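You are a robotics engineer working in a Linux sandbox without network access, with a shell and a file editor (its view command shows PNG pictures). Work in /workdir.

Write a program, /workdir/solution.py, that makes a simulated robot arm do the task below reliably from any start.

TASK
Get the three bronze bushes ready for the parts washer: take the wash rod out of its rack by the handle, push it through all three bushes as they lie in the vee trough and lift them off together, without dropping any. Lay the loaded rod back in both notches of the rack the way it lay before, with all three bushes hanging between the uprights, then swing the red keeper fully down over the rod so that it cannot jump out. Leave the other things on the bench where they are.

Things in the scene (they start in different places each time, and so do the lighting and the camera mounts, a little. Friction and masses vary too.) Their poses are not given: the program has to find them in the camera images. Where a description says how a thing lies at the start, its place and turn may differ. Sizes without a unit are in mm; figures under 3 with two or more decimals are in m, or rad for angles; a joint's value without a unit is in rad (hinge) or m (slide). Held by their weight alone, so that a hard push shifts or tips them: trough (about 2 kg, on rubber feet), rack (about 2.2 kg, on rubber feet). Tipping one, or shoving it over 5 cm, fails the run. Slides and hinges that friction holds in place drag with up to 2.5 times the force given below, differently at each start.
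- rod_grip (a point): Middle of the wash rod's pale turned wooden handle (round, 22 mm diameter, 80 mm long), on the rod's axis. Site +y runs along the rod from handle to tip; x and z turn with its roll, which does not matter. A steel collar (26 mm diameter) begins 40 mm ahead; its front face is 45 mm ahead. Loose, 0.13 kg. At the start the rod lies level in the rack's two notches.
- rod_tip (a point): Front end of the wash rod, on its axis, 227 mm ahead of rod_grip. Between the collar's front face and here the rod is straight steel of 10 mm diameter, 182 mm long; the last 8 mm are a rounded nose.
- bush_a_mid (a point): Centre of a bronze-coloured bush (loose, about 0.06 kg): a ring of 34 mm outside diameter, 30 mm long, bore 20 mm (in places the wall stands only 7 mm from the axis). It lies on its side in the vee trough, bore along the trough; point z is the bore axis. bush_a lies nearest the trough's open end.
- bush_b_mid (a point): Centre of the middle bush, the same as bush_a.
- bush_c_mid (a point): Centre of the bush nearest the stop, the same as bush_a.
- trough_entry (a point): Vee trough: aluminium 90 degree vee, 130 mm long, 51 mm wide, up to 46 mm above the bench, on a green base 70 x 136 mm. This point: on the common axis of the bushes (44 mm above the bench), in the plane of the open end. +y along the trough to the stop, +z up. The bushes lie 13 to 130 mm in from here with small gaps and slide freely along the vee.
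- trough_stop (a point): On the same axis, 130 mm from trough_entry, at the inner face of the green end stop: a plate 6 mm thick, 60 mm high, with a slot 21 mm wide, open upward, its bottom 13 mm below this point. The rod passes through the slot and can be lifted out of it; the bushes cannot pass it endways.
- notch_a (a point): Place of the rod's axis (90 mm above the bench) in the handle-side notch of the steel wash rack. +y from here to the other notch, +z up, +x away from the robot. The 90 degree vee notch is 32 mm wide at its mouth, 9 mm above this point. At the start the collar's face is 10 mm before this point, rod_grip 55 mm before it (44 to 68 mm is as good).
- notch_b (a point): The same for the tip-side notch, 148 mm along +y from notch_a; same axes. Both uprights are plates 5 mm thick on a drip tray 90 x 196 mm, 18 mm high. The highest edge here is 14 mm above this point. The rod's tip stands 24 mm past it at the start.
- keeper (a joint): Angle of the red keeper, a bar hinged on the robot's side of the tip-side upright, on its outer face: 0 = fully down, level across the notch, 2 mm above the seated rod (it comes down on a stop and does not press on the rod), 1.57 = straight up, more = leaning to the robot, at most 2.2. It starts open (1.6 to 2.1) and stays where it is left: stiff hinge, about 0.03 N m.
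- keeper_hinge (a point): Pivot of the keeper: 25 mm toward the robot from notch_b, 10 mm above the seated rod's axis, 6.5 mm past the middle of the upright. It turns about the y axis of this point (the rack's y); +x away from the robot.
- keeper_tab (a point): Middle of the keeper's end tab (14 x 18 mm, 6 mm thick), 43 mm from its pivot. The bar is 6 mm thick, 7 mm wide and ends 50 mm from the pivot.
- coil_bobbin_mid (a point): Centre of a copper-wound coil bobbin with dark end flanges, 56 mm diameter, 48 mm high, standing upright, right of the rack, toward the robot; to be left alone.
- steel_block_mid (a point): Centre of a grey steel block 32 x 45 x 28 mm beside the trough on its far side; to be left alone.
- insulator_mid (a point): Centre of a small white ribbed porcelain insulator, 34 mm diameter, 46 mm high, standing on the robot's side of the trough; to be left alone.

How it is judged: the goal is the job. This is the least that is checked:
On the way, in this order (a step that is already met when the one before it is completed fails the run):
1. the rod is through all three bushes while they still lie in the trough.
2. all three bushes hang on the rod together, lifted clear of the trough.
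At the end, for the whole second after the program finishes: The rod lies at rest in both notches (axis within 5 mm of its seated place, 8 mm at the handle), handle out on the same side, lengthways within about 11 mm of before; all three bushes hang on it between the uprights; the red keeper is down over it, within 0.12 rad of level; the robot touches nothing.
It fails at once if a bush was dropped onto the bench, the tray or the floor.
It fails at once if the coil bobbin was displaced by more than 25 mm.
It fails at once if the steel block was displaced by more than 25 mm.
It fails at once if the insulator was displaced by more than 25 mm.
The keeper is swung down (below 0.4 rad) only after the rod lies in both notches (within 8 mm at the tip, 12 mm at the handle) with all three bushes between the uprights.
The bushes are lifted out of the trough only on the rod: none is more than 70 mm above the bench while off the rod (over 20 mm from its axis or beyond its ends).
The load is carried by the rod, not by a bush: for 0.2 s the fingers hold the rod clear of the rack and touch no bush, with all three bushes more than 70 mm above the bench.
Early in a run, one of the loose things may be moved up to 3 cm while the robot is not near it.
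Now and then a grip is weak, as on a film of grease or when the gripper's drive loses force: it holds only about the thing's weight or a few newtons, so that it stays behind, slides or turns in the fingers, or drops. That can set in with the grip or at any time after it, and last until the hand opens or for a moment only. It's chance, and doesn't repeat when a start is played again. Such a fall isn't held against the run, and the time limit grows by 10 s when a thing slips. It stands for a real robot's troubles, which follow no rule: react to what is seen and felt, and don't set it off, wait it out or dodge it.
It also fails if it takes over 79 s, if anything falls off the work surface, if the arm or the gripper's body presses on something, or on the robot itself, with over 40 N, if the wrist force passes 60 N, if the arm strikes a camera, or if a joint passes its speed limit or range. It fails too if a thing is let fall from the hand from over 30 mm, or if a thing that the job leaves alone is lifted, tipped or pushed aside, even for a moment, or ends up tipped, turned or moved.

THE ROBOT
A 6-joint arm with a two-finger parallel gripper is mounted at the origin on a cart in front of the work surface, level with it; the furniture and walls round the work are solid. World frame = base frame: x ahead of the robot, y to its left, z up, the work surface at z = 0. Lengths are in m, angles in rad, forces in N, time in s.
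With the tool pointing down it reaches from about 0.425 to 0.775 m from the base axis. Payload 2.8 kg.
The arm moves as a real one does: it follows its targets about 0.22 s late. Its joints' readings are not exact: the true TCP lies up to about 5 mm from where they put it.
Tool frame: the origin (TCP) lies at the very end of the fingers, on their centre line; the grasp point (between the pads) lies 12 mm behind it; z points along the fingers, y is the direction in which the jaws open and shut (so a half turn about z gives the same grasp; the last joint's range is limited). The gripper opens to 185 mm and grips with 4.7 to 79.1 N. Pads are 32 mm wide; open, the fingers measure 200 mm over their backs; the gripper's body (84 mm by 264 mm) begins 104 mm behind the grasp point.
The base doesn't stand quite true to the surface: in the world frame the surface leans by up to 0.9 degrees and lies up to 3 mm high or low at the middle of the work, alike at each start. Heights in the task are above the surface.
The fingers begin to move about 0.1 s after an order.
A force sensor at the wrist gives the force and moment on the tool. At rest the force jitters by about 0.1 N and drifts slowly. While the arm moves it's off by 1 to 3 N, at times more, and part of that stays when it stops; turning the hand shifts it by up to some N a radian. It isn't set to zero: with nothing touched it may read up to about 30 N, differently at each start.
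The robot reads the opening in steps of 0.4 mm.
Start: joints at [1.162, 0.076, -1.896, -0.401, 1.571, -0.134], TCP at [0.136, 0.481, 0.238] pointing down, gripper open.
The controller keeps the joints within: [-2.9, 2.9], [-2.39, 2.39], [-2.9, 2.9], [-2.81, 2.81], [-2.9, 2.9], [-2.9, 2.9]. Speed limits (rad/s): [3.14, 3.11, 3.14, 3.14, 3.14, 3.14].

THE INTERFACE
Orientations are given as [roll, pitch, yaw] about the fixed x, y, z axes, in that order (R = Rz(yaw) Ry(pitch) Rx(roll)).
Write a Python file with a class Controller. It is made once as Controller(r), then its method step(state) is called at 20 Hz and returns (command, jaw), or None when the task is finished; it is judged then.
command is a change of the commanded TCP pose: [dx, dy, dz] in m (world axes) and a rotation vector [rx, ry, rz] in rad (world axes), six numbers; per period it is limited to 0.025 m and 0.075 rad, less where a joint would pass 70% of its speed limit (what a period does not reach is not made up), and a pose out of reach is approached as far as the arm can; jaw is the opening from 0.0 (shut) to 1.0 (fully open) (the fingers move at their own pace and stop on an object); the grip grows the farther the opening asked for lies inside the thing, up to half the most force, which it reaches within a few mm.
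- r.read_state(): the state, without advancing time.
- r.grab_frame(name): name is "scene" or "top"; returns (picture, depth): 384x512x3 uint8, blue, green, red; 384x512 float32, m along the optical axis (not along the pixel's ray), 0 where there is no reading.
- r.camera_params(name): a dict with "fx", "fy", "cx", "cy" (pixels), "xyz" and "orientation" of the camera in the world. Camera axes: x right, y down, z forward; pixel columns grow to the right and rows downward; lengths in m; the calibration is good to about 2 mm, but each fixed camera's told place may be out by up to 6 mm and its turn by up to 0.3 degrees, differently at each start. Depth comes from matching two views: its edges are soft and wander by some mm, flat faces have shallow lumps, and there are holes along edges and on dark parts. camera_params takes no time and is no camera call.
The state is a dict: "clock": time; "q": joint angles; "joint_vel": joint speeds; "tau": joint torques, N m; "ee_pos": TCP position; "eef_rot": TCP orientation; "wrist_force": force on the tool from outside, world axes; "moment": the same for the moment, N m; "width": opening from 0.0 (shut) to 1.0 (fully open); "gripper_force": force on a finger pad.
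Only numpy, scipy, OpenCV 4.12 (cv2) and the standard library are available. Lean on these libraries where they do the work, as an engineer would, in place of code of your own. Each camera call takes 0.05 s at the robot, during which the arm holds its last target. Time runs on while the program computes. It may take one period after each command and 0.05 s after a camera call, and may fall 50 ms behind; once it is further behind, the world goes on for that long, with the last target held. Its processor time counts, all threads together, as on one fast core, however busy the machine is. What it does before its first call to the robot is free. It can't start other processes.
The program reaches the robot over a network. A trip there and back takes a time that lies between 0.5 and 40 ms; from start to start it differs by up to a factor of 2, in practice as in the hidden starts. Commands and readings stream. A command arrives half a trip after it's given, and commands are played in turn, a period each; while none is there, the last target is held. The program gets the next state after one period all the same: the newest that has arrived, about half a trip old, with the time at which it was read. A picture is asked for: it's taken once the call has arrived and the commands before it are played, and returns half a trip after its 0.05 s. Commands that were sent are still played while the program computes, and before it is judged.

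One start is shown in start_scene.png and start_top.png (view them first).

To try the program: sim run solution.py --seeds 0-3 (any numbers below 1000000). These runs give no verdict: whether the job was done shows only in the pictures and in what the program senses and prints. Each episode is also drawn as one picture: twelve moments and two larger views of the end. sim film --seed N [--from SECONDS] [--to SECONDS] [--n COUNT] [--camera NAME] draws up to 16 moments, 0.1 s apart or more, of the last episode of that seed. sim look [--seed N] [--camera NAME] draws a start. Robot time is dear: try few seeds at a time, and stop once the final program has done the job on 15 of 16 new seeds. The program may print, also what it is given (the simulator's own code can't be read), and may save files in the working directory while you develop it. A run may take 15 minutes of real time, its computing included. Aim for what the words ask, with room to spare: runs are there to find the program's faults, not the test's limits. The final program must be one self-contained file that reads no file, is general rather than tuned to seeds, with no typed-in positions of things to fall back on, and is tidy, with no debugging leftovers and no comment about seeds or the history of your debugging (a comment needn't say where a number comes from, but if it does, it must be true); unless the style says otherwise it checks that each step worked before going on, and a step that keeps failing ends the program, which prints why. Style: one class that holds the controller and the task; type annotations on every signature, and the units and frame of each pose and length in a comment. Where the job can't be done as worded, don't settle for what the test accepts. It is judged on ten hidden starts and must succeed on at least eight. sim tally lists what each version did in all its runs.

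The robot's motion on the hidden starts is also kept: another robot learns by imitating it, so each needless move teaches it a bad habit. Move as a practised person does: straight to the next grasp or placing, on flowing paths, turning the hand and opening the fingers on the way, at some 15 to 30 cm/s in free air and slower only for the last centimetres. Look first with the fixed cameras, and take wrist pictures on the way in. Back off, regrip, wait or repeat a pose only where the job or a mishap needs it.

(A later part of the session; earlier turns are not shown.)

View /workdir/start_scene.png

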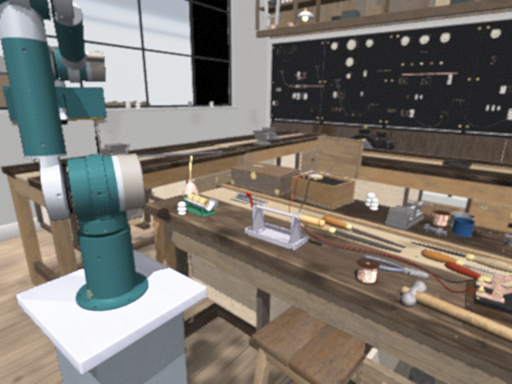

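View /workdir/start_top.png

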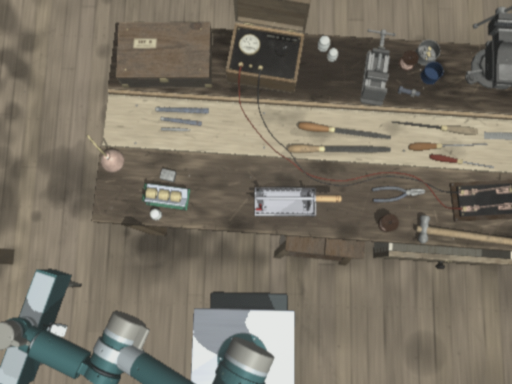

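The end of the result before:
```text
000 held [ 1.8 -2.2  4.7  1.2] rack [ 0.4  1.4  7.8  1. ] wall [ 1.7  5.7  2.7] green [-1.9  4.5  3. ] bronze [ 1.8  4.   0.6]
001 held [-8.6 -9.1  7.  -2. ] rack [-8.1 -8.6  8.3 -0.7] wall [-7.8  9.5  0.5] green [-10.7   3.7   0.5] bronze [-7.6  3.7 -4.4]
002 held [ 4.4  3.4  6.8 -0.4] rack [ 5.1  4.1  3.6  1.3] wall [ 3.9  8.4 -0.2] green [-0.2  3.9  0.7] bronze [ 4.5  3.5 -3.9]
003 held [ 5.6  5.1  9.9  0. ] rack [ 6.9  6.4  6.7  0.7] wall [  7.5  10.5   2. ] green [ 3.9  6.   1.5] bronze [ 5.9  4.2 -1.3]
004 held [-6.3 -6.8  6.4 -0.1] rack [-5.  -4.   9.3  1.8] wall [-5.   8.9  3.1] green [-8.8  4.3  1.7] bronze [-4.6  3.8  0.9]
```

```bash
cd /workdir; cp solution.py v1.py; cat > head.py <<'E'
"""Thread three bushes onto the wash rod, rack the loaded rod and close the keeper.

Lengths are in m, angles in rad, forces in N, moments in N m, times in s.

Frames:
  world   the robot's base frame as the top camera sees it. Poses are in it unless a comment says
          otherwise; adding Controller.shift to a position gives the arm's own coordinates.
  tool    origin at the finger ends, x along the held rod, y along the jaws, z along the fingers.
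  rack    origin at notch_a, y toward notch_b, z up, x away from the robot.
  trough  origin at trough_entry, y toward the stop, z up.
  rod     origin at the rod's tip, y from handle to tip, z up.
"""
from itertools import product
from typing import Any, Callable, Generator, Optional, TypeVar

import cv2
import numpy as np
from scipy.interpolate import BSpline
from scipy.ndimage import gaussian_filter1d
from scipy.spatial.transform import Rotation

T = TypeVar("T")
Array = np.ndarray
Pose = np.ndarray                        # 4 x 4 homogeneous transform, m
View = dict[str, Any]                    # a picture with its depth, its camera and the tool's pose
Waypoint = tuple[Pose, float, float]     # tool pose (world), finger opening (m), top speed (m/s)
Steps = Generator[None, None, T]         # yields once per control period

UP = np.array([0.0, 0.0, 1.0])
PERIOD = 0.05                # s
TRIES = 5                    # attempts at a step before the program gives up

# The rod, m along its axis behind the tip.
COLLAR, HANDLE_MID, HANDLE_END = 0.182, 0.227, 0.267
GRASP = 0.213                # middle of the pads: near the load, yet clear of the collar
NOSE = 0.005                 # centre of the rounded nose

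# The rack, m.
SEAT_HEIGHT = 0.090          # seated rod's axis above the bench
SPAN = 0.148                 # notch_a to notch_b
SEATED_TIP = 0.172           # the seated rod's tip along the rack's y
HINGE = np.array([-0.025, SPAN + 0.0065, 0.010])    # keeper's pivot, rack frame
KEEPER_LENGTH, KEEPER_TAB = 0.050, 0.043            # from the pivot

# The trough, m.
BORE_HEIGHT = 0.044          # bushes' axis above the bench
TROUGH_LENGTH = 0.130
THREADED_TIP = 0.170         # tip along the trough's y that sets the bushes to fit the rack

# The hand, m in the tool frame.
STROKE = 0.185               # widest opening
GRASP_DEPTH = 0.012          # rod's axis behind the finger ends
FINGER = 0.0075              # thickness of a finger
LID_HEIGHT = 0.228           # white top face of the gripper's body, behind the finger ends
LID_HALF = (0.0245, 0.1266)  # its half sizes along x and y
OPEN, LOOSE, GRIP = 0.056, 0.044, 0.010    # openings asked for: approach, release, grip
HAND_UNBALANCE = 0.19        # kg m: the hand's mass times its distance from the force sensor
BARE_MOMENT, LOADED_MOMENT = 0.11, 0.32    # N m of the level rod about the grasp

# Motion.
FAST, CARRY, SLOW, THREAD, TOUCH = 0.28, 0.22, 0.07, 0.045, 0.008    # m/s
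ACCELERATION = 0.6           # m/s^2
TURN_RADIUS = 0.25           # m of path that one rad of turning counts for


class Controller:
    """Finds the rack and the trough with the fixed cameras and does the job step by step."""

    def __init__(self, r: Any) -> None:
        self.robot = r
        self.state: dict[str, Any] = r.read_state()
        self.history: list[dict[str, Any]] = [self.state]    # the last few states
        self.shift = np.zeros(3)             # world to arm coordinates, m
        self.applied_shift = np.zeros(3)     # the part of it blended into the commands so far, m
        self.target = self._tool_pose(self.state)    # commanded tool pose, world
        self.sent = self.target.copy()       # commanded tool pose, arm coordinates
        self.velocity = np.zeros(3)          # of the target, world, m/s
        self.opening = STROKE                # commanded, m
        self.gains: dict[str, Array] = {}    # white balance of each camera
        self.first: dict[str, View] = {}     # each camera's first picture
        self.scene_lift = 0.0                # correction of the scene camera's world z, m
        self.bench = np.zeros(3)             # world z of the bench = bench @ (x, y, 1), m
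        self.rack = np.eye(4)                # world
        self.trough = np.eye(4)              # world
        self.first_face = 0.0                # bush_a's near face along the trough's y, m
        self.keeper_angle = 2.2              # rad
        self.hold = self._square_hold()      # pose of the rod in the tool frame
        self.loaded = False                  # whether the bushes are on the rod
        self.free_tip = THREADED_TIP - TROUGH_LENGTH    # rod ahead of the foremost bush, m
        self.empty_moment = np.zeros(3)      # wrist moment of the empty hand, tool axes, N m
        self.task = self._job()

    def step(self, state: dict[str, Any]) -> Optional[tuple[Array, float]]:
        """Advance the job by one period; give the pose change (world; m, rad) and the jaw."""
        self.state = state
        self.history = self.history[-11:] + [state]
        try:
            next(self.task)
        except StopIteration:
            return None
        except RuntimeError as reason:
            print(f"Stopped: {reason}")
            return None
        self.applied_shift += 0.3 * (self.shift - self.applied_shift)
        goal = self._moved(self.target, self.applied_shift)
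        turn = Rotation.from_matrix(goal[:3, :3] @ self.sent[:3, :3].T).as_rotvec()
        command = np.r_[goal[:3, 3] - self.sent[:3, 3], turn]
        share = 1 / max(1.0, np.linalg.norm(command[:3]) / 0.02, np.linalg.norm(turn) / 0.065)
        self.sent = self._between(self.sent, goal, share)
        return command * share, self.opening / STROKE

    # ------------------------------------------------------------------ the job

    def _job(self) -> Steps[None]:
        """The whole task; a step that keeps failing raises a RuntimeError that says why."""
        yield from self._fetch(self._survey())
        for _ in range(TRIES):
            if not self.loaded and (yield from self._carry_to_trough()):
                self.loaded = yield from self._thread()
            if self.loaded and (yield from self._carry_to_rack()) and (yield from self._release()):
                break
            yield from self._recover()
        else:
            raise RuntimeError("the rod keeps slipping or will not settle in the rack")
        for _ in range(TRIES):
            if (yield from self._close_keeper()):
                print("Done: the loaded rod is racked and the keeper is down.")
                return
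        raise RuntimeError("the keeper will not stay down")

    def _fetch(self, rod: Pose) -> Steps[None]:
        """Take the rod, which lies at a pose (world), by its handle."""
        for _ in range(TRIES):
            if (yield from self._approach(rod)) and (yield from self._grip()):
                return
            rod = yield from self._search()
        raise RuntimeError("the handle cannot be gripped")

    def _approach(self, rod: Pose) -> Steps[bool]:
        """Swing to the handle, looking twice on the way; False if the rack moved at the last."""
        self.hold = self._square_hold()
        grasp, keeper = self._tool_for(rod), None
        if self._distance(grasp) > 0.4:
            yield from self._move(self._swing(grasp), lambda: self._distance(grasp) < 0.32)
            top = self._look("top")
            seen = self._find_rack(top)
            if seen is not None:
                grasp, keeper = self._tool_for(seen), self._keeper_points(top).mean(0)
        aligned = False
        for _ in self._move(self._swing(grasp)):
            yield
            if not aligned and np.linalg.norm((self.target - grasp)[:2, 3]) < 0.035:
                top, aligned = self._look("top"), True
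                self._align_hand(top)
                red = self._keeper_points(top)
                if keeper is not None and len(red) and np.linalg.norm(red.mean(0) - keeper) > 0.009:
                    return False
        return True

    def _grip(self) -> Steps[bool]:
        """Close on the handle, afresh if the grip feels weak; False if no handle is there."""
        for _ in range(TRIES):
            yield from self._set_opening(0.032, 0.09)
            top = self._look("top")
            yield from self._wait(0.15)
            self.empty_moment = self._net_moment()
            yield from self._set_opening(GRIP, 0.07)
            if not self.loaded:
                self._find_trough(top)
            yield from self._wait(0.5, self._gripping)
            if self._gripping():
                return True
            if not self._rod_in_fingers():
                return False
            yield from self._set_opening(LOOSE)
            yield from self._wait(0.2)
        raise RuntimeError("the grip stays weak")

    def _carry_to_trough(self) -> Steps[bool]:
        """Bring the level rod before the trough and measure it in the hand; False on a slip."""
        for lift in np.arange(0.0, 0.15, 0.01):      # m above the bushes' axis
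            sight = self._tool_for(self._inside(self.trough, [0, -0.015 - 0.15 * lift, lift]))
            column = np.array([self._moved(sight, UP * z) for z in np.arange(0, 0.13, 0.02)])
            if self._clearance(column).min() > 0.012:
                break
        if not (yield from self._carry(self._arch(sight))):
            return False
        yield from self._wait(0.25)
        top, scene = self._look("top"), self._look("scene")
        self._find_trough(top)
        return self._sight_rod(top, scene) and not self._slipping()

    def _thread(self) -> Steps[bool]:
        """Push the rod through the bushes, easing off if it catches; False on an early slip."""
        tips, tilts, lean = self._plan_threading()
        aim = np.array([0.0, 0.0, 0.0007])           # nose off the bushes' axis, trough frame, m
        search = [(0, 0, 0.003), (0, 0, -0.006), (0.003, 0, 0.003), (-0.006, 0, 0), (0.003, 0, 0)]
        free, start = self._mean_force(), 0
        for attempt in range(TRIES):
            poses = self._threading_poses(tips[start:], tilts[start:], lean, aim)
            route = [(pose, GRIP, THREAD if tip < 0.11 else SLOW)
                     for pose, tip in zip(poses, tips[start:])]
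            drop = (self.target @ self.hold)[2, 3] - self.trough[2, 3]
            if drop > 0.02:
                route.insert(0, (self._moved(poses[0], UP * 0.3 * drop), GRIP, 0.15))
            for _ in self._move(route):
                yield
                tip = self._local(self.trough, self._held_rod()[:3, 3])[1]
                if tip < self.first_face - 0.003 and self._slipping():
                    return False
                push = (self._mean_force(2) - free) @ self.trough[:3, :3]    # trough axes, N
                if np.linalg.norm(push) > 4.5:
                    break
            else:
                return True
            print(f"The rod caught {tip * 1000:.0f} mm into the trough; easing off.")
            self._halt()
            sideways = push * [1, 0, 1]
            guided = np.linalg.norm(sideways) > 0.35 * abs(push[1])
            aim = aim + (0.0025 * self._unit(sideways) if guided else search[attempt])
            start = max(0, int(np.searchsorted(tips, tip - 0.008)) - 1)
            back = self._threading_poses(tips[start], tilts[start], lean, aim)
            yield from self._move([(back, GRIP, SLOW)])
            yield from self._wait(0.3)
            if tip < TROUGH_LENGTH - 0.08 and self._slipping():
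                return False
        raise RuntimeError("the rod will not go through the bushes")

    def _carry_to_rack(self) -> Steps[bool]:
        """Lift the loaded rod and lay it in the notches; False on a slip.

        If the bushes have slid toward the tip, the rod goes in drawn back and is then pushed
        forward, so that the upright moves them back.
        """
        seat = self._tool_for(self._seated_rod())
        drawn = float(np.clip(0.033 - self.free_tip, 0.0, 0.019))    # m along the rack's -y
        landing = self._moved(seat, -drawn * self.rack[:3, 1])
        if not (yield from self._carry(self._arch(landing), landing[2, 3] + 0.02)):
            return False
        yield from self._lower(landing, 0.05)
        if drawn:
            yield from self._move([(self._moved(self.target, drawn * self.rack[:3, 1]), GRIP, THREAD)])
            yield from self._wait(0.25)
        return True

    def _release(self) -> Steps[bool]:
        """Let go and see that the rod lies in the notches with its bushes between the uprights."""
        yield from self._set_opening(LOOSE)
        yield from self._wait(0.1)
        top = self._look("top")
        bronze = self._bronze_along(top, self.rack, -0.005, SPAN + 0.04)
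        if len(bronze) < 68:
            raise RuntimeError("a bush is missing from the rod")
        ends = self._place(self.rack, [[0, bronze[0] + 0.01, -0.003], [0, bronze[-1], -0.003]])
        seen = self._band(top, self._bronze(top), *ends, self.rack[:3, 0], 0.0157, 0.02, 0.005)[:2]
        aside = self._local(self.rack, np.array(seen))[:, 0]
        return bool(abs(aside).max() < 0.007 and bronze[-1] < SPAN + 0.006)

    def _close_keeper(self) -> Steps[bool]:
        """Sweep the keeper over with the shut fingers, press it on its stop and see it is down."""
        square = self._seated_rod() @ np.linalg.inv(self._square_hold())
        beside = 0.015       # m from the hinge along the rack's y: on the tab, off the upright

        def hand(x: float, y: float, z: float) -> Pose:
            """Tool pose (world), square to the rack, at an offset from the hinge (rack axes, m)."""
            return self._moved(square, self._place(self.rack, HINGE + [x, y, z]) - square[:3, 3])

        def pushing(angle: float) -> Pose:
            """Tool pose (world) with the fingers' edge on the tab of the keeper at an angle."""
            cos, sin = np.cos(angle), np.sin(angle)
            return hand(KEEPER_TAB * cos - 0.003 * sin - FINGER, beside, KEEPER_TAB * sin + 0.003 * cos)

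        def pressing() -> bool:
            return bool(self.state["wrist_force"][2] - free[2] > 3.5)

        behind = KEEPER_LENGTH * np.cos(self.keeper_angle) - FINGER - 0.017    # m from the hinge
        if self.opening > 0:
            route = [(self._moved(self.target, UP * 0.045), self.opening, 0.2),
                     (hand(0.6 * behind, -0.13, 0.045), 0.02, FAST), (hand(behind, -0.05, 0.036), 0.0, FAST)]
        else:
            route = [(hand(behind - 0.01, beside, 0.08), 0.0, 0.2)]
        route += [(hand(behind, beside, 0.032), 0.0, 0.12), (hand(behind + 0.008, beside, 0.032), 0.0, 0.1)]
        route += [(pushing(angle), 0.0, 0.09) for angle in (1.5, 1.2, 0.9, 0.6)]
        route += [(pushing(0.35), 0.0, 0.05), (pushing(0.12), 0.0, 0.02), (pushing(0.03), 0.0, TOUCH),
                  (self._moved(pushing(0.0), -UP * 0.007), 0.0, TOUCH)]
        free, low = self._mean_force(), pushing(0.4)[2, 3]
        pressed = yield from self._move(
            route, lambda: self.opening == 0 and self.target[2, 3] < low and pressing())
        self._halt()
        gap = self.target[2, 3] - pushing(0.0)[2, 3]
        yield from self._move([(self._moved(self.target, UP * 0.07), 0.0, 0.2)])
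        yield from self._wait(0.15)
        self.keeper_angle = 2.2
        return pressed and gap < 0.008 and not self._keeper_stands(self._look("scene"))

    # ------------------------------------------------------------------ mishaps

    def _recover(self) -> Steps[None]:
        """After a slip, get the rod firmly in the hand again and find out how it lies there."""
        for _ in range(TRIES):
            self._halt(0.5)
            yield from self._wait(0.4)
            if self._gripping() and self._load_share() > 0.65 and (yield from self._level_rod()):
                return
            print("The rod is not held firmly; taking it afresh.")
            gripped = False
            if (yield from self._set_down()):
                yield from self._set_opening(LOOSE)
                yield from self._wait(0.3)
                gripped = yield from self._grip()
            if not gripped:
                yield from self._fetch((yield from self._search()))
            if not self.loaded and self._distance(self._tool_for(self._seated_rod())) < 0.012:
                return
            yield from self._carry([(self._moved(self.target, UP * 0.02), GRIP, SLOW),
                                    (self._moved(self.target, UP * 0.06), GRIP, 0.12)])
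        raise RuntimeError("the rod cannot be held")

    def _set_down(self) -> Steps[bool]:
        """Lower the rod where it rests unaided; False if it has fallen out of the hand."""
        seat, threaded = self._seated_rod(), self._inside(self.trough, [0, THREADED_TIP, -0.003])
        rod = self.target @ self._square_hold()
        past_seat, past_threaded = (self._local(pose, rod[:3, 3]) for pose in (seat, threaded))
        held = self._rod_in_fingers()
        if abs(past_seat[0]) < 0.03 and past_seat[1] < (0.016 if self.loaded else 0.13 if held else 0.04):
            rest = seat
            lifts = [(past_seat[1], max(past_seat[2], 0.04 * (past_seat[1] > 0.015))),
                     (0.0, max(0.02, past_seat[2]))]
        elif self.loaded and abs(past_threaded[0]) < 0.02 and past_threaded[1] > (-0.08 if held else -0.04):
            rest = threaded
            lifts = [(past_threaded[1], 0.009 if held else 0.03), (0.0, 0.009)]
        elif held:
            rest, lifts = self._free_place(), []
        else:
            return False
        if not held:
            yield from self._set_opening(OPEN)
        self.hold = self._square_hold()
        way = [self._inside(rest, [0, along, up]) for along, up in lifts]    # rod poses, world
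        way = way or [self._moved(rest, UP * (rod[2, 3] - rest[2, 3])), self._moved(rest, UP * 0.015)]
        for pose in way:
            yield from self._move([(self._tool_for(pose), self.opening, 0.12)])
        yield from self._lower(self._tool_for(rest), 0.03)
        return True

    def _free_place(self) -> Pose:
        """A pose (world) for the rod on bare bench that moves its drooping tip as little as can be."""
        top = self.first["top"]
        cloud = self._cloud(top)
        heights = cv2.blur(np.nan_to_num(cloud[..., 2] - self._bench_z(cloud)).astype(np.float32), (5, 5))
        rod = self.target @ self._square_hold()
        grasp = self._place(rod, [0, -GRASP, 0])
        along = self._unit(rod[:3, 1] * [1, 1, 0])
        tip = grasp + along * np.sqrt(max(GRASP ** 2 - (grasp[2] - self._bench_z(grasp)) ** 2, 0.01))
        patch = np.array(list(product((-0.035, 0.0, 0.035), np.arange(-0.275, -0.1, 0.015), (-0.013,))))
        options = product((0, 0.2, -0.2, 0.4, -0.4, 0.6, -0.6, 0.8, 1.0), (0.0, 0.04, -0.04, 0.08))
        for turn, ahead in sorted(options, key=lambda option: abs(option[0]) + 6 * abs(option[1])):
            place = self._on_bench(tip + along * ahead, Rotation.from_rotvec(UP * turn).apply(along), 0.013)
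            points = self._place(place, patch)
            under = self._sample(top, heights, points[None])
            on_tray = (abs(self._local(self.rack, points)[:, :2] - [0, SPAN / 2]) < [0.05, 0.103]).all(1)
            tool = place @ np.linalg.inv(self._square_hold())
            if abs(under).max() < 0.011 and not on_tray.any() and self._clearance(tool[None])[0] > 0.008:
                return place
        raise RuntimeError("there is no room to lay the slipped rod down")

    def _search(self) -> Steps[Pose]:
        """Move the empty hand out of the top camera's way and give the rod's pose (world)."""
        self._halt(1.0)
        above = self._moved(self.target, UP * max(0.02, self.rack[2, 3] + 0.11 - self.target[2, 3]))
        bearing = np.arctan2(above[1, 3], above[0, 3])
        aside = above.copy()
        aside[:3, 3] = Rotation.from_rotvec(UP * (0.75 if bearing < -0.3 else -0.45)).apply(above[:3, 3])
        yield from self._move([(above, OPEN, 0.2), (aside, OPEN, FAST)])
        yield from self._wait(0.2)
        top = self._look("top")
        rod = self._find_rack(top)
        if rod is not None:
            return rod
        blue, green, red = top["colour"]
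        new = red > self.first["top"]["colour"][2] + 15
        handle = self._blob(top, new & (red - green > 0.24 * (red - blue)), 0.080, self.target[:3, 0])
        if handle is None:
            raise RuntimeError("the rod is not to be seen")
        return self._inside(handle, [0, HANDLE_MID, 0])

    def _level_rod(self) -> Steps[bool]:
        """See how far the rod has turned in the fingers and turn the hand to make it level."""
        if not self._sight_pitch(self._look("scene")):
            return False
        rod = self.target @ self.hold
        level = self._frame(self._place(rod, [0, -GRASP, 0]) + UP * 0.01, rod[:3, 1] * [1, 1, 0])
        yield from self._move([(self._tool_for(self._inside(level, [0, GRASP, 0])), GRIP, 0.15)])
        yield from self._wait(0.3)
        if self.loaded:
            top = self._look("top")
            self._sight_tip(top)
            bronze = self._bronze_along(top, top["tool"] @ self.hold, -0.1, 0.005)
            self.free_tip = -float(bronze[-1]) if len(bronze) else self.free_tip
        return True

    # ------------------------------------------------------------------ feeling

    def _mean_force(self, count: int = 4) -> Array:
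        """The wrist force (world, N), averaged over the last states."""
        return np.mean([state["wrist_force"] for state in self.history[-count:]], axis=0)

    def _net_moment(self, back: int = 0) -> Array:
        """Wrist moment (tool axes, N m) some periods back, less the hand's weight and inertia."""
        states = self.history[-3 - back:][:3]
        times = np.array([state["clock"] for state in states])
        steps = np.maximum(np.diff(times), 0.01)
        speeds = np.diff([state["ee_pos"] for state in states], axis=0) / steps[:, None]
        felt = -9.81 * UP - (speeds[1] - speeds[0]) / steps.mean()
        axes = self._tool_pose(states[1])[:3, :3]
        return (states[1]["moment"] - HAND_UNBALANCE * np.cross(axes[:, 2], felt)) @ axes

    def _load_share(self, back: int = 0) -> float:
        """The moment with which the rod hangs in the fingers, as a share of what it should be."""
        droop = (self.empty_moment - self._net_moment(back))[1]
        return float(droop / (LOADED_MOMENT if self.loaded else BARE_MOMENT))

    def _rod_in_fingers(self) -> bool:
        return bool(0.017 < self.state["width"] * STROKE < 0.030)

    def _gripping(self) -> bool:
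        return self._rod_in_fingers() and self.state["gripper_force"] > 20

    def _slipping(self) -> bool:
        """Whether the rod, which should hang free, has stopped weighing on the fingers."""
        return not self._gripping() or max(self._load_share(0), self._load_share(1)) < 0.45

    # ------------------------------------------------------------------ planning

    def _swing(self, grasp: Pose) -> list[Waypoint]:
        """A route round the robot's base, over the rack and down to a tool pose (world)."""
        start, end = self.target[:3, 3], grasp[:3, 3]
        bearing = [np.arctan2(p[1], p[0]) for p in (start, end)]
        radius = [np.hypot(p[0], p[1]) for p in (start, end)]
        cruise = self.rack[2, 3] + 0.095
        route = []
        for share in np.linspace(0, 1, 2 + int(self._distance(grasp) / 0.25))[1:]:
            angle, reach = (a + share * (b - a) for a, b in (bearing, radius))
            done = min(1.0, 1.4 * share)
            pose = self._between(self.target, grasp, done)
            pose[:3, 3] = reach * np.cos(angle), reach * np.sin(angle), start[2] + done * (cruise - start[2])
            route.append((pose, self.opening + done * (OPEN - self.opening), FAST))
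        return route + [(self._moved(grasp, UP * 0.03), OPEN, 0.12), (grasp, OPEN, SLOW)]

    def _arch(self, goal: Pose) -> list[Waypoint]:
        """The lowest route up, across and down to a tool pose (world) that clears the rack."""
        start = self.target
        aside = self.rack[:3, 0] * 0.012             # m, away from the open keeper
        best: tuple[float, list[Waypoint]] = (-1.0, [])
        for height, lead in product(self.rack[2, 3] + np.arange(0.04, 0.14, 0.02), (0.3, 0.15, 0.0)):
            route = [(self._moved(start, UP * 0.02), GRIP, SLOW), (self._moved(start, UP * 0.045), GRIP, 0.18)]
            for share in (lead, 0.85) if self.loaded else (0.15, 1 - lead):
                pose = self._between(start, goal, share)
                pose[2, 3] = max(height, goal[2, 3], start[2, 3] + 0.045)
                route.append((self._moved(pose, aside * (0 < share < 1)), GRIP, CARRY if self.loaded else FAST))
            if self.loaded:
                route += [(self._moved(goal, UP * 0.048), GRIP, 0.15), (goal, GRIP, 0.03)]
            else:
                route += [(self._moved(goal, UP * 0.02), GRIP, 0.15)] * (goal[2, 3] < height - 0.02)
                route += [(goal, GRIP, 0.1)]
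            poses = self._trajectory(route)[0]
            poses[:, :3, 3] = gaussian_filter1d(poses[:, :3, 3], 2.0, axis=0, mode="nearest")    # the arm's lag
            away = [np.linalg.norm(poses[:, :2, 3] - end[:2, 3], axis=1) > 0.006 for end in (start, goal)]
            clearance = self._clearance(poses[away[0] & away[1]]).min(initial=1.0)
            if clearance > 0.010:
                return route
            best = max(best, (clearance, route), key=lambda option: option[0])
        if best[0] <= 0:
            raise RuntimeError("there is no clear way over the rack")
        return best[1]

    def _plan_threading(self) -> tuple[Array, Array, float]:
        """Tips along the trough's y (m), and the least tilts and their lean (rad) to clear the rack.

        The nose stays on the bushes' axis. Where the rack stands behind the trough, the handle is
        swung up, or up and aside by at most as much, so that the bushes already on the rod can
        follow it out of the vee; it comes down as soon as it has passed the upright.
        """
        tips = np.linspace(self.first_face - 0.014, THREADED_TIP, 20)
        tilts = np.radians(np.arange(0.0, 38.0, 1.25))
        plans = []
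        for lean in np.radians([0, 40, -40, 20, -20]):
            grid = self._threading_poses(*np.meshgrid(tips, tilts, indexing="ij"), lean, np.zeros(3))
            blocked = self._clearance(grid.reshape(-1, 4, 4)).reshape(grid.shape[:2]) < 0.007
            blocked = np.maximum.accumulate(blocked[::-1])[::-1]     # here or farther in
            if blocked[0].all():
                continue
            level, profile = int(blocked[0].argmin()), []
            for row in np.vstack([blocked[:1], blocked[:-1]]):
                for _ in range(5):
                    level -= bool(level and not row[level - 1])
                profile.append(tilts[level])
            plans.append((np.r_[tips, THREADED_TIP], np.r_[profile, 0.0], lean))
            if not any(profile):
                break
        if not plans:
            raise RuntimeError("the rack leaves no way into the trough")
        return min(plans, key=lambda plan: plan[1].sum())

    def _threading_poses(self, tip: Array, tilt: Array, lean: float, aim: Array) -> Array:
        """Tool poses (world) for tips along the trough's y (m) and tilts of the rod (rad).

        The handle is swung toward lean (rad from straight up, toward +x), about the nose or, once
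        that is past the stop, about the slot. aim (trough frame, m) shifts the whole rod.
        """
        along = np.stack([-np.sin(tilt) * np.sin(lean), np.cos(tilt), -np.sin(tilt) * np.cos(lean)], -1)
        pivot = np.minimum(tip - NOSE, TROUGH_LENGTH + 0.003)
        origin = pivot[..., None] * [0, 1, 0] + (tip - pivot)[..., None] * along + aim
        return self._tool_for(self.trough @ self._frame(origin, along))

    def _clearance(self, tools: Array) -> Array:
        """Least distance (m) from hand and rod to the uprights and keeper, per tool pose (world)."""
        keeper = KEEPER_LENGTH * np.array([np.cos(self.keeper_angle), 0, np.sin(self.keeper_angle)])
        edges = [(0.0, 0.014)] + [(SPAN + 0.0025, z) for z in np.arange(0.014, -0.06, -0.018)]
        points = [(x * (0.022 - 0.07 * z), y, z) for x in (-1, -0.5, 0, 0.5, 1) for y, z in edges]
        points += [HINGE + share * keeper + [x, y, 0]
                   for share, y in ((0, 0), (0.5, 0), (1, 0), (1, 0.014)) for x in (-0.004, 0.004)]
        world = self._place(self.rack, points).astype(np.float32)

        def seen_from(frames: Array) -> Array:
            frames = frames.astype(np.float32)
            return np.moveaxis((world - frames[:, None, :3, 3]) @ frames[:, :3, :3], -1, 0)

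        def outside(value: Array, low: float, high: float) -> Array:
            return np.maximum(np.maximum(low - value, value - high), 0) ** 2

        x, y, z = seen_from(tools)           # boxes: the fingers and the gripper's body
        gaps = [outside(x, -0.016, 0.016) + outside(y, -0.019, 0.019) + outside(z, -0.116, 0.0),
                outside(x, -0.060, 0.030) + outside(y, -0.132, 0.132) + outside(z, -0.24, -0.116)]
        x, y, z = seen_from(tools @ self.hold)    # cylinders: the steel, the handle and the bushes
        parts = [(COLLAR, 0.0, 0.005), (HANDLE_END, COLLAR, 0.013)]
        parts += [(0.16, self.free_tip - 0.003, 0.021)] * self.loaded
        gaps += [outside(y, -rear, -front) + outside(np.hypot(x, z), 0.0, radius) for rear, front, radius in parts]
        return np.sqrt(np.min(gaps, axis=(0, 2)))

    # ------------------------------------------------------------------ motion

    def _trajectory(self, route: list[Waypoint]) -> tuple[Array, Array]:
        """Tool poses (world) and openings (m), one per period, on a spline that rounds a route off."""
        speed = float(np.linalg.norm(self.velocity))
        lead_in = [(self._moved(self.target, self.velocity * 0.15), self.opening, speed)] * (speed > 0.05)
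        route = [(self.target, self.opening, route[0][2])] + lead_in + route
        origin = Rotation.from_matrix(self.target[:3, :3])
        turns = (Rotation.from_matrix([pose[:3, :3] for pose, _, _ in route]) * origin.inv()).as_rotvec()
        control = np.c_[[pose[:3, 3] for pose, _, _ in route], turns * TURN_RADIUS, [p[1:] for p in route]]
        degree = min(2, len(route) - 1)
        knots = np.r_[[0.0] * degree, np.linspace(0, 1, len(route) - degree + 1), [1.0] * degree]
        spline, places = BSpline(knots, control, degree), np.linspace(0, 1, 40 * len(route))
        path = spline(places)
        lengths = np.linalg.norm(np.diff(path[:, :6], axis=0), axis=1) + 1e-9
        heading = np.diff(path[:, :3], axis=0) / lengths[:, None]
        bend = np.linalg.norm(np.diff(heading, axis=0), axis=1) / lengths[1:] + 1e-6
        squares = np.r_[speed ** 2, np.minimum(path[1:-1, 7] ** 2, 2 * ACCELERATION / bend), 0.0]
        gain = 2 * ACCELERATION * np.r_[0.0, np.cumsum(lengths)]
        squares = np.minimum.accumulate(squares - gain) + gain
        squares = np.minimum.accumulate((squares + gain)[::-1])[::-1] - gain
        speeds = np.sqrt(np.maximum(squares, 1e-12))
        times = np.r_[0.0, np.cumsum(2 * lengths / (speeds[1:] + speeds[:-1]))]
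        path = spline(np.interp(np.arange(PERIOD, times[-1] + PERIOD, PERIOD), times, places))
        poses = np.tile(np.eye(4), (len(path), 1, 1))
        poses[:, :3, 3] = path[:, :3]
        poses[:, :3, :3] = (Rotation.from_rotvec(path[:, 3:6] / TURN_RADIUS) * origin).as_matrix()
        return poses, path[:, 6]

    def _move(self, route: list[Waypoint], until: Optional[Callable[[], bool]] = None) -> Steps[bool]:
        """Follow a route; True if `until` cut it short, and the next move takes over the speed."""
        for pose, opening in zip(*self._trajectory(route)):
            self.velocity = (pose[:3, 3] - self.target[:3, 3]) / PERIOD
            self.target, self.opening = pose, float(opening)
            yield
            if until is not None and until():
                return True
        self.velocity = np.zeros(3)
        return False

    def _carry(self, route: list[Waypoint], landing: Optional[float] = None) -> Steps[bool]:
        """Lift the rod off its support and follow a route; False if it slips on the way.

        With a landing height (world z, m), the move ends when the target has come down to it.
        """
        start, end = self._tool_pose(self.state)[:3, 3], route[-1][0][:3, 3]
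        for _ in self._move(route):
            yield
            lifted = np.linalg.norm(self._tool_pose(self.history[-3])[:3, 3] - start) > 0.009
            if not self._gripping() or (lifted and self._slipping()):
                return False
            if landing is not None and self.target[2, 3] < landing and self._distance(route[-1][0]) < 0.03:
                break
        return True

    def _lower(self, goal: Pose, speed: float) -> Steps[None]:
        """Go down to a tool pose (world) at a speed (m/s), stopping early on a firm contact."""
        def touching() -> bool:
            return bool(np.linalg.norm(self._mean_force(1) - free) > 8.0)

        free = self._mean_force()
        self.velocity = np.zeros(3) if self.velocity[2] > 0 else self.velocity * 0.999
        yield from self._move([(goal, self.opening, speed)], touching)
        yield from self._wait(0.25, touching)
        if touching():
            self._halt()

    def _halt(self, share: float = 0.0) -> None:
        """Stop, with the target a share of the way from the tool to where it was."""
        self.target = self._between(self._tool_pose(self.state), self.target, share)
        self.velocity = np.zeros(3)

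    def _wait(self, seconds: float, until: Optional[Callable[[], bool]] = None) -> Steps[None]:
        for _ in range(round(seconds / PERIOD)):
            if until is not None and until():
                return
            yield

    def _set_opening(self, opening: float, speed: float = 0.12) -> Steps[None]:
        """Move the fingers to an opening (m) at a speed (m/s)."""
        count = int(np.ceil(abs(opening - self.opening) / (speed * PERIOD)))
        for value in np.linspace(self.opening, opening, count + 1)[1:]:
            self.opening = float(value)
            yield

    def _distance(self, pose: Pose) -> float:
        """From the target to a tool pose (world), m."""
        return float(np.linalg.norm(pose[:3, 3] - self.target[:3, 3]))

    # ------------------------------------------------------------------ finding things

    def _survey(self) -> Pose:
        """Find the bench, the rack and the trough; give the rod's pose (world)."""
        self.first = {name: self._look(name) for name in ("top", "scene")}
        top, scene = self.first.values()
        self.bench, second = self._fit_bench(top), self._fit_bench(scene)
        rod = self._find_rack(top)
        if rod is None:
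            raise RuntimeError("the rod is not to be seen in its rack")
        # The bench is a narrow strip along y, so its lean along x is trusted only by half.
        slope = np.array([0.5 * self.bench[0], 0.5 * (self.bench[1] + second[1])])
        self.bench = np.r_[slope, self.bench[2] + (self.bench[:2] - slope) @ self.rack[:2, 3]]
        if not self._find_trough(top):
            raise RuntimeError("the bushes are not to be seen in the trough")
        wall = self._place(self.trough, [[-0.025, 0.01, -0.003], [-0.025, 0.12, -0.003]])
        seen = self._band(scene, scene["colour"][0], *wall, UP, 0.0065, 0.014, 0.0)[0]
        self.scene_lift = float((wall[0] - seen)[2])
        return rod

    def _fit_bench(self, view: View) -> Array:
        """The plane z = c @ (x, y, 1) (world, m) of the bench in front of the robot."""
        points = self._cloud(view)[::2, ::2]
        points = points[self._near_bench(points)]
        design, kept = np.c_[points[:, :2], np.ones(len(points))], np.ones(len(points), bool)
        for _ in range(4):
            plane = np.linalg.lstsq(design[kept], points[kept, 2], rcond=None)[0]
            residual = points[:, 2] - design @ plane
            kept = abs(residual) < 2.2 * residual[kept].std()
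        return plane

    @staticmethod
    def _near_bench(points: Array) -> Array:
        """Which points (world) lie near z = 0 in the middle of the arm's reach."""
        x, y, z = np.moveaxis(points, -1, 0)
        return (x > 0.45) & (x < 0.63) & (abs(y) < 0.42) & (abs(z) < 0.022)

    def _find_rack(self, top: View) -> Optional[Pose]:
        """Locate the rack by the handle, the tray and the keeper; give the racked rod's pose (world)."""
        handle = self._blob(top, abs(self._heights(top) - SEAT_HEIGHT - 0.01) < 0.022, 0.080, None)
        if handle is None:
            return None
        red = self._keeper_points(top, handle)
        if not len(red):
            return None
        along = handle[:3, 1] * np.sign(self._local(handle, red.mean(0))[1])
        middle = SEATED_TIP - HANDLE_MID     # the handle's middle along the rack's y, m
        rack = self._on_bench(handle[:3, 3] - along * middle, along, SEAT_HEIGHT)
        if np.linalg.norm((self._local(rack, red.mean(0)) - HINGE)[:2]) > 0.05:
            return None
        blue, wood = top["colour"][0], top["colour"][2] - top["colour"][0]
        rim = 0.018 - SEAT_HEIGHT            # the tray's edge along the rack's z, m
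        for reach in (0.012, 0.004):
            ends = self._place(rack, [[0, -0.015, rim], [0, SPAN + 0.015, rim]])
            a, b, _ = self._band(top, blue, *ends, rack[:3, 0], 0.046, reach, reach)
            rack = self._on_bench((a + b) / 2 - self._unit(b - a) * SPAN / 2, b - a, SEAT_HEIGHT)
        ahead = self._offset(top, blue, rack, [0, SPAN / 2, rim], 1, 0.040, 0.099, 0.028)
        aside = self._offset(top, wood, rack, [0, middle, 0], 0, 0.030, 0.0103, 0.005)
        self.rack = self._inside(rack, [aside / 2, ahead, 0])
        tab = self._local(self.rack, red)[:, 0].min() + 0.002 - HINGE[0]
        self.keeper_angle = float(np.arccos(np.clip(tab / KEEPER_LENGTH, np.cos(2.2), np.cos(1.6))))
        slid = self._offset(top, wood, self.rack, [0, middle, 0], 1, 0.005, 0.040, 0.028)
        return self._inside(self._seated_rod(), [0, slid, 0])

    def _find_trough(self, top: View) -> bool:
        """Locate the trough by the edges of the bushes and of the vee; False if they are hidden."""
        bushes = self._blob(top, abs(self._heights(top) - BORE_HEIGHT - 0.01) < 0.022, 0.100, self.rack[:3, 1])
        if bushes is None:
            return False
        pose = self._on_bench(bushes[:3, 3] - bushes[:3, 1] * 0.077, bushes[:3, 1], BORE_HEIGHT)
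        red = top["colour"][2]
        for reach in (0.008, 0.003):
            ends = self._place(pose, [[0, 0.010, 0], [0, 0.125, 0]])
            a, b = np.mean([self._band(top, channel, *ends, pose[:3, 0], half, reach, reach)[:2]
                            for channel, half in ((self._bronze(top), 0.0157), (red, 0.0277))], axis=0)
            pose = self._on_bench(a - self._unit(b - a) * 0.010, b - a, BORE_HEIGHT)
        half = TROUGH_LENGTH / 2
        ahead = [self._offset(top, red, pose, [x, half, 0], 1, 0.002, half, 0.018) for x in (-0.022, 0.022)]
        pose = self._inside(pose, [0, np.mean(ahead), 0])
        bronze = self._bronze_along(top, pose, 0.0, TROUGH_LENGTH)
        if len(bronze) < 70:
            return False
        self.trough, self.first_face = pose, float(bronze[0])
        return True

    def _blob(self, top: View, where: Array, length: float, toward: Optional[Array]) -> Optional[Pose]:
        """The largest yellowish thing of about a length (m) among the pixels `where`.

        Gives the pose (world) of its middle, with y along it and, if given, toward a direction.
        """
        blue, green, red = top["colour"]
        cloud, heights = self._cloud(top), self._heights(top)
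        mask = (where & (np.hypot(cloud[..., 0], cloud[..., 1]) < 0.8)
                & (red - blue > 0.2 * red) & (green - blue > 0.13 * red) & (red > 120))
        closed = cv2.morphologyEx(mask.astype(np.uint8), cv2.MORPH_CLOSE, np.ones((3, 7), np.uint8))
        _, labels, stats, _ = cv2.connectedComponentsWithStats(closed)
        for label in 1 + np.argsort(-stats[1:, cv2.CC_STAT_AREA])[:3]:
            if stats[label, cv2.CC_STAT_AREA] < 60:
                break
            rows, columns = np.nonzero(labels == label)
            height = max(0.0135, np.nanpercentile(heights[rows, columns], 75) - 0.010)
            points = self._at_height(top, np.c_[columns, rows], height)
            along = np.linalg.svd(points - points.mean(0), full_matrices=False)[2][0]
            if abs(np.ptp(points @ along) - length) < 0.3 * length:
                sign = 1.0 if toward is None else np.sign(along @ toward)
                return self._on_bench(points.mean(0), sign * along, height)
        return None

    def _keeper_points(self, top: View, near: Optional[Pose] = None) -> Array:
        """Points (world) of the open keeper near the rack or a pose, taken at its end's height."""
        blue, green, red = top["colour"]
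        rows, columns = np.nonzero((red > 1.9 * np.maximum(green, blue)) & (red > 100)
                                   & ~(self._heights(top) < 0.04))
        points = self._at_height(top, np.c_[columns, rows], SEAT_HEIGHT + HINGE[2] + 0.047)
        return points[np.linalg.norm(points - (self.rack if near is None else near)[:3, 3], axis=1) < 0.26]

    def _keeper_stands(self, scene: View) -> bool:
        """Whether the scene camera sees red well above the keeper's hinge."""
        grid = np.stack(np.broadcast_arrays(np.arange(-0.05, 0.06, 0.004)[:, None], 0.004,
                                            np.arange(0.02, 0.055, 0.004)), -1)
        points = self._place(self.rack, HINGE + grid)
        blue, green, red = (self._sample(scene, channel, points) for channel in scene["colour"])
        return bool(np.sum((red > 2.4 * np.maximum(green, blue)) & (red > 60)) >= 4)

    def _bronze_along(self, top: View, frame: Pose, start: float, end: float) -> Array:
        """The places along a frame's y axis (m, one per mm from start to end) that look bronze."""
        y = np.arange(start, end, 0.001)
        points = self._place(frame, np.stack(np.broadcast_arrays([[-0.005], [0.0], [0.005]], y, 0.012), -1))
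        blue, green, red = (self._sample(top, channel, points).mean(0) for channel in top["colour"])
        return y[green - blue > 0.16 * red]

    def _align_hand(self, top: View) -> None:
        """Set the shift from where the camera sees the top face of the gripper's body."""
        lid = expected = self._inside(top["tool"], -UP * LID_HEIGHT)
        outward = np.sign(lid[:3, 1] @ lid[:3, 3])   # the end of it that the arm cannot hide
        grid = np.stack(np.broadcast_arrays(np.linspace(-0.008, 0.008, 7)[:, None],
                                            outward * np.linspace(0.075, 0.110, 15), 0.0), -1)
        pixels = np.rint(self._project(top, self._place(lid, grid))).astype(int).reshape(-1, 2)
        seen = self._local(lid, self._cloud(top)[pixels[:, 1], pixels[:, 0]])
        lid = self._inside(lid, UP * np.nan_to_num(np.nanmedian(seen[:, 2])))
        white = top["colour"][2]
        along = self._offset(top, white, lid, [0, outward * 0.09, 0], 0, 0.02, LID_HALF[0], 0.016)
        across = self._offset(top, white, lid, [along, 0, 0], 1, 0.018, LID_HALF[1], 0.018)
        error = self._place(lid, [along, across, 0]) - expected[:3, 3]
        if np.linalg.norm(error) < 0.022:
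            self.shift = self.shift - error

    def _sight_rod(self, top: View, scene: View) -> bool:
        """Measure the pose of the bare rod in the hand; False if it is not near where it should be."""
        rod = top["tool"] @ self.hold
        ends = np.array([[0, -0.130, 0], [0, -0.012, 0]])    # of the part in view, rod frame, m
        a, b, sharp = self._band(top, self._steel(top, "top"), *self._place(rod, ends),
                                 rod[:3, 0], 0.005, 0.010, 0.006)
        ends[:, 0] = self._local(rod, np.array([a, b]))[:, 0]
        tilted = scene["tool"] @ self.hold
        a, b, side_sharp = self._band(scene, self._steel(scene, "scene"), *self._place(tilted, ends),
                                      tilted[:3, 2], 0.006, 0.014, 0.008)
        if min(sharp, side_sharp) < 4:
            return False
        # The steel's shaded underside and the pale bench make this less sure than the grasp
        # itself, so a small difference counts by half.
        rise = self._local(tilted, np.array([a, b]))[:, 2] + 0.0005
        ends[:, 2] = rise * (1.0 if abs(rise[1]) > 0.004 else 0.4)
        along = self._unit(ends[1] - ends[0])
        self.hold = self.hold @ self._frame(ends[1] + 0.012 * along, along)
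        self._sight_tip(top)
        return True

    def _sight_tip(self, top: View) -> None:
        """Correct the hold if the rod is seen to have slid lengthways in the fingers."""
        y = np.arange(-0.03, 0.05, 0.001)
        points = self._place(top["tool"] @ self.hold, np.stack(np.broadcast_arrays([[-0.002], [0.002]], y, 0.0), -1))
        there = self._sample(top, self._change(top, "top"), points).mean(0) > 30
        if there[0] and not there.all() and abs(y[there.argmin()]) > 0.004:
            self.hold = self._inside(self.hold, [0, y[there.argmin()], 0])

    def _sight_pitch(self, scene: View) -> bool:
        """Find the angle at which the rod stands in the fingers; False if it is not to be seen."""
        pivot = self._inside(self._square_hold(), [0, -GRASP, 0])    # tool frame
        angles = np.radians(np.arange(-50.0, 35.0, 0.5))
        along = np.stack([0 * angles, np.cos(angles), np.sin(angles)], -1)[:, None]
        across = np.cross([1, 0, 0], along)
        reach = np.arange(0.08, 0.18, 0.005)[:, None]
        half = 0.017 if self.loaded else 0.005
        change = self._change(scene, "scene")

        def strip(offset: float) -> Array:
            points = self._place(scene["tool"] @ pivot, along * reach + across * offset)
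            return np.minimum(self._sample(scene, change, points), 50).mean(1)

        middle = -0.003 * self.loaded        # the bushes hang below the rod's axis, m
        score = (np.mean([strip(middle + share * half) for share in (-0.6, 0, 0.6)], axis=0)
                 - (strip(middle - half - 0.007) + strip(middle + half + 0.007)) / 2)
        if score.max() < 12:
            return False
        weights = np.maximum(score - 0.85 * score.max(), 0) * (abs(angles - angles[score.argmax()]) < 0.1)
        direction = weights @ along[:, 0]
        self.hold = pivot @ self._frame(GRASP * self._unit(direction), direction)
        return True

    # ------------------------------------------------------------------ pictures

    def _look(self, name: str) -> View:
        """Take a picture, with its colours scaled to those of the bare bench in the first one."""
        picture, depth = self.robot.grab_frame(name)
        before, self.state = self.state, self.robot.read_state()
        camera = self.robot.camera_params(name)
        share = 1 - PERIOD / max(self.state["clock"] - before["clock"], PERIOD)
        lift = UP * self.scene_lift * (name == "scene")
        view = {"depth": depth, "centre": np.array([camera["cx"], camera["cy"]]),
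                "focal": np.array([camera["fx"], camera["fy"]]),
                "camera": self._pose(camera["xyz"] + lift, camera["orientation"]),
                "tool": self._between(self._tool_pose(before), self._tool_pose(self.state), share)}
        if name not in self.gains:
            bench = np.median(picture[self._near_bench(self._cloud(view))], axis=0)
            self.gains[name] = (np.array([76, 88, 100]) / bench).astype(np.float32)
        view["colour"] = cv2.split(picture * self.gains[name])
        return view

    @staticmethod
    def _bronze(view: View) -> Array:
        """A channel in which the bushes are bright and bare metal is dark."""
        blue, green, red = view["colour"]
        return (red + green) / 2 - blue

    def _steel(self, view: View, name: str) -> Array:
        """A channel that shows steel which was not in the first picture, but not shadows."""
        blue, _, red = self.first[name]["colour"]
        tint = np.minimum(blue / (red + 1), 1.0)
        return (view["colour"][0] - tint * view["colour"][2]) / np.maximum(1.05 - tint, 0.2)

    def _change(self, view: View, name: str) -> Array:
        """How far each pixel differs from the first picture, shadows counting for little."""
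        now, then = cv2.merge(view["colour"]), cv2.merge(self.first[name]["colour"]) + 1
        light = np.minimum((now * then).sum(-1) / (then * then).sum(-1), 1.0)
        return 2 * np.abs(now - light[..., None] * then).sum(-1)

    @staticmethod
    def _cloud(view: View) -> Array:
        """The point (world) of each pixel; NaN where there is no depth."""
        if "cloud" not in view:
            depth = np.where(view["depth"] > 0, view["depth"], np.nan)
            rows, columns = np.indices(depth.shape, dtype=np.float32)
            (cx, cy), (fx, fy) = view["centre"].tolist(), view["focal"].tolist()
            points = cv2.merge([(columns - cx) / fx * depth, (rows - cy) / fy * depth, depth])
            view["cloud"] = cv2.transform(points, view["camera"][:3])
        return view["cloud"]

    def _heights(self, view: View) -> Array:
        """Each pixel's height above the bench, m."""
        cloud = self._cloud(view)
        return cloud[..., 2] - self._bench_z(cloud)

    def _project(self, view: View, points: Array) -> Array:
        """Pixels (column, row) of points (world)."""
        seen = self._local(view["camera"], points)
        return view["centre"] + view["focal"] * seen[..., :2] / seen[..., 2:]

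    def _at_height(self, view: View, pixels: Array, height: float) -> Array:
        """Points (world) at a height (m) above the bench that pixels (column, row) show."""
        eye = view["camera"][:3, 3]
        rays = np.c_[(pixels - view["centre"]) / view["focal"], np.ones(len(pixels))] @ view["camera"][:3, :3].T
        scale = (self._bench_z(eye) + height - eye[2]) / (rays[:, 2] - rays[:, :2] @ self.bench[:2])
        return eye + rays * scale[:, None]

    def _sample(self, view: View, channel: Array, points: Array) -> Array:
        """A picture channel's values at a two-dimensional grid of points (world)."""
        return cv2.remap(channel, self._project(view, points).astype(np.float32), None, cv2.INTER_CUBIC)

    def _band(self, view: View, channel: Array, a: Array, b: Array, across: Array,
              half: float, reach: float, swing: float) -> tuple[Array, Array, float]:
        """Centre the line from a to b (world) on a bright band, to a fraction of a pixel.

        The band is 2 * half wide. The line may move by reach along the unit vector across, and
        each end by swing more (all m). Gives the new ends and the edges' contrast per mm.
        """
        pitch = 0.0005       # m between samples across the band
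        t = np.linspace(-0.5, 0.5, int(np.linalg.norm(b - a) / 0.003) + 2)
        edge, search, skew = (round(length / pitch) for length in (half, reach, swing))
        size = edge + search + 8
        u = np.arange(-size - skew, size + skew + 1) * pitch
        strip = self._sample(view, channel, (a + b) / 2 + t[:, None, None] * (b - a) + u[:, None] * across)
        gradient = gaussian_filter1d(strip, 1.5, axis=1, order=1) * 2
        swings = np.arange(-skew, skew + 0.1, 0.5)
        columns = np.rint(2 * swings[:, None] * t).astype(int)[..., None] + skew + np.arange(2 * size + 1)
        profiles = gradient[np.arange(len(t))[:, None], columns].mean(1)
        centres = size + np.arange(-search, search + 1)
        scores = profiles[:, centres - edge] - profiles[:, centres + edge]
        row, column = np.unravel_index(scores.argmax(), scores.shape)
        offsets, contrasts = np.zeros(2), np.zeros(2)
        for i, side in enumerate((-1, 1)):
            near = centres[column] + side * edge + np.arange(-7, 8)
            slope = -side * profiles[row, near]
            weights = np.maximum(slope - 0.75 * slope.max(), 0) + 1e-9
            offsets[i], contrasts[i] = near @ weights / weights.sum() - side * edge - size, slope.max()
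        offset = offsets[contrasts >= contrasts.max() - 0.65 * abs(contrasts.max())].mean()
        return (a + (offset - swings[row]) * pitch * across, b + (offset + swings[row]) * pitch * across,
                float(contrasts.mean()))

    def _offset(self, view: View, channel: Array, frame: Pose, centre: Any, axis: int,
                extent: float, half: float, reach: float) -> float:
        """How far (m) along a frame's x (axis 0) or y (1) a bright band lies from a centre in it.

        The band is 2 * half wide and is read for extent to either side of the centre (all m).
        """
        side = np.eye(3)[1 - axis] * extent
        a, b = self._place(frame, [centre - side, centre + side])
        return float((self._band(view, channel, a, b, frame[:3, axis], half, reach, 0.0)[0] - a) @ frame[:3, axis])

E
python3 - <<'E'
v=open('v1.py').read()
g=v[v.index('    # ------------------------------------------------------------------ geometry'):]
g=g.replace('''    def _tool_for(self, rod: Array, hold: Optional[Pose] = None) -> Array:''','''    def _held_rod(self) -> Pose:
        """The held rod's present pose (world)."""
        return self._tool_pose(self.state) @ self.hold

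    def _tool_for(self, rod: Array) -> Array:''').replace('self.hold if hold is None else hold','self.hold').replace('_nominal_hold','_square_hold')
g=g.replace('return self._moved(self.rack, self.rack[:3, 1] * SEATED_TIP)','return self._inside(self.rack, [0, SEATED_TIP, 0])')
g=g.replace('''    @staticmethod
    def _place(''','''    def _inside(self, pose: Pose, offset: Any) -> Pose:
        """A pose moved by an offset (m) given in its own axes."""
        return self._moved(pose, pose[:3, :3] @ offset)

    @staticmethod
    def _place(''')
open('solution.py','w').write(open('head.py').read()+g)
E
cat > a7.py <<'E'
import pickle,glob,numpy as np,cv2,time,solution as S
np.set_printoptions(precision=1,suppress=True,linewidth=200,sign=' ')
class R:
    def read_state(s):return dict(ee_pos=np.zeros(3),eef_rot=np.zeros(3))
for f in sorted(glob.glob('r/*'))[:5]:
    D=pickle.load(open(f,'rb'));c=S.Controller(R());V=D['V'];it=iter(V)
    c._look=lambda n:next(it);t=time.process_time();rod=c._survey();t=time.process_time()-t
    top,sc=V[-2:];sc['camera'][2,3]+=c.scene_lift;c._find_trough(top);b0=c._band;out=[]
    def b(*a):
        r=b0(*a);out.append(r[2]);return r
    c._band=b;ok=c._sight_rod(top,sc);d=np.linalg.inv(c._square_hold())@c.hold
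    y=np.arange(-.012,.013,.003);pr=c._sample(top,c._change(top,'top'),c._place(top['tool']@c.hold,np.stack(np.broadcast_arrays([[0.]],y,0.),-1)))
    ok2=c._sight_pitch(sc);e=np.linalg.inv(c._square_hold())@c.hold
    print(f[2:5],round(t,3),round(c.scene_lift*1e3,1),ok,np.array(out),d[:3,3]*1e3,ok2,e[:3,3]*1e3,pr[0].round(),c._keeper_stands(V[1]),c._keeper_stands(sc),(c.rack-D['rack'])[:3,3]*1e3)
E
OPENBLAS_NUM_THREADS=1 python3 a7.py
```

```text
000 0.127 -1.3 True [ 21.5  22.9] [-0.4 -0.  -1.1] True [ 0.  -0.  -2.7] [ 385.  356.  278.  167.   43.    2.    2.    2.    1.] True True [-0.7  0.8  0.1]
001 0.099 8.0 True [ 21.9  22. ] [ 0.5  5.   0.2] True [ 0.  -0.  -0.6] [683. 779. 600. 202.  -3.  -1.  -0.   3.   0.] True True [-0.5  1.5  0.1]
002 0.105 -4.0 True [ 23.8  22.3] [ 0.7  4.  -0. ] True [ 0. -0. -0.] [ 685.  549.  375.  147.   12.    0.    5.    3.    0.] True True [-0.6  0.9 -0.1]
003 0.089 -7.6 True [ 23.6  25. ] [ 0.3  5.  -0.7] True [ 0.  -0.  -2.5] [693. 595. 407. 135.   3.  -2.   2.   3.   3.] True False [-0.6  1.  -0.1]
004 0.097 5.0 True [ 20.7  21.1] [-0.1  5.  -0.4] True [ 0.  -0.  -2.2] [ 675.  585.  376.  135.    7.    1.    1.    1.    2.] True True [-0.9  1.3 -0.3]
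```

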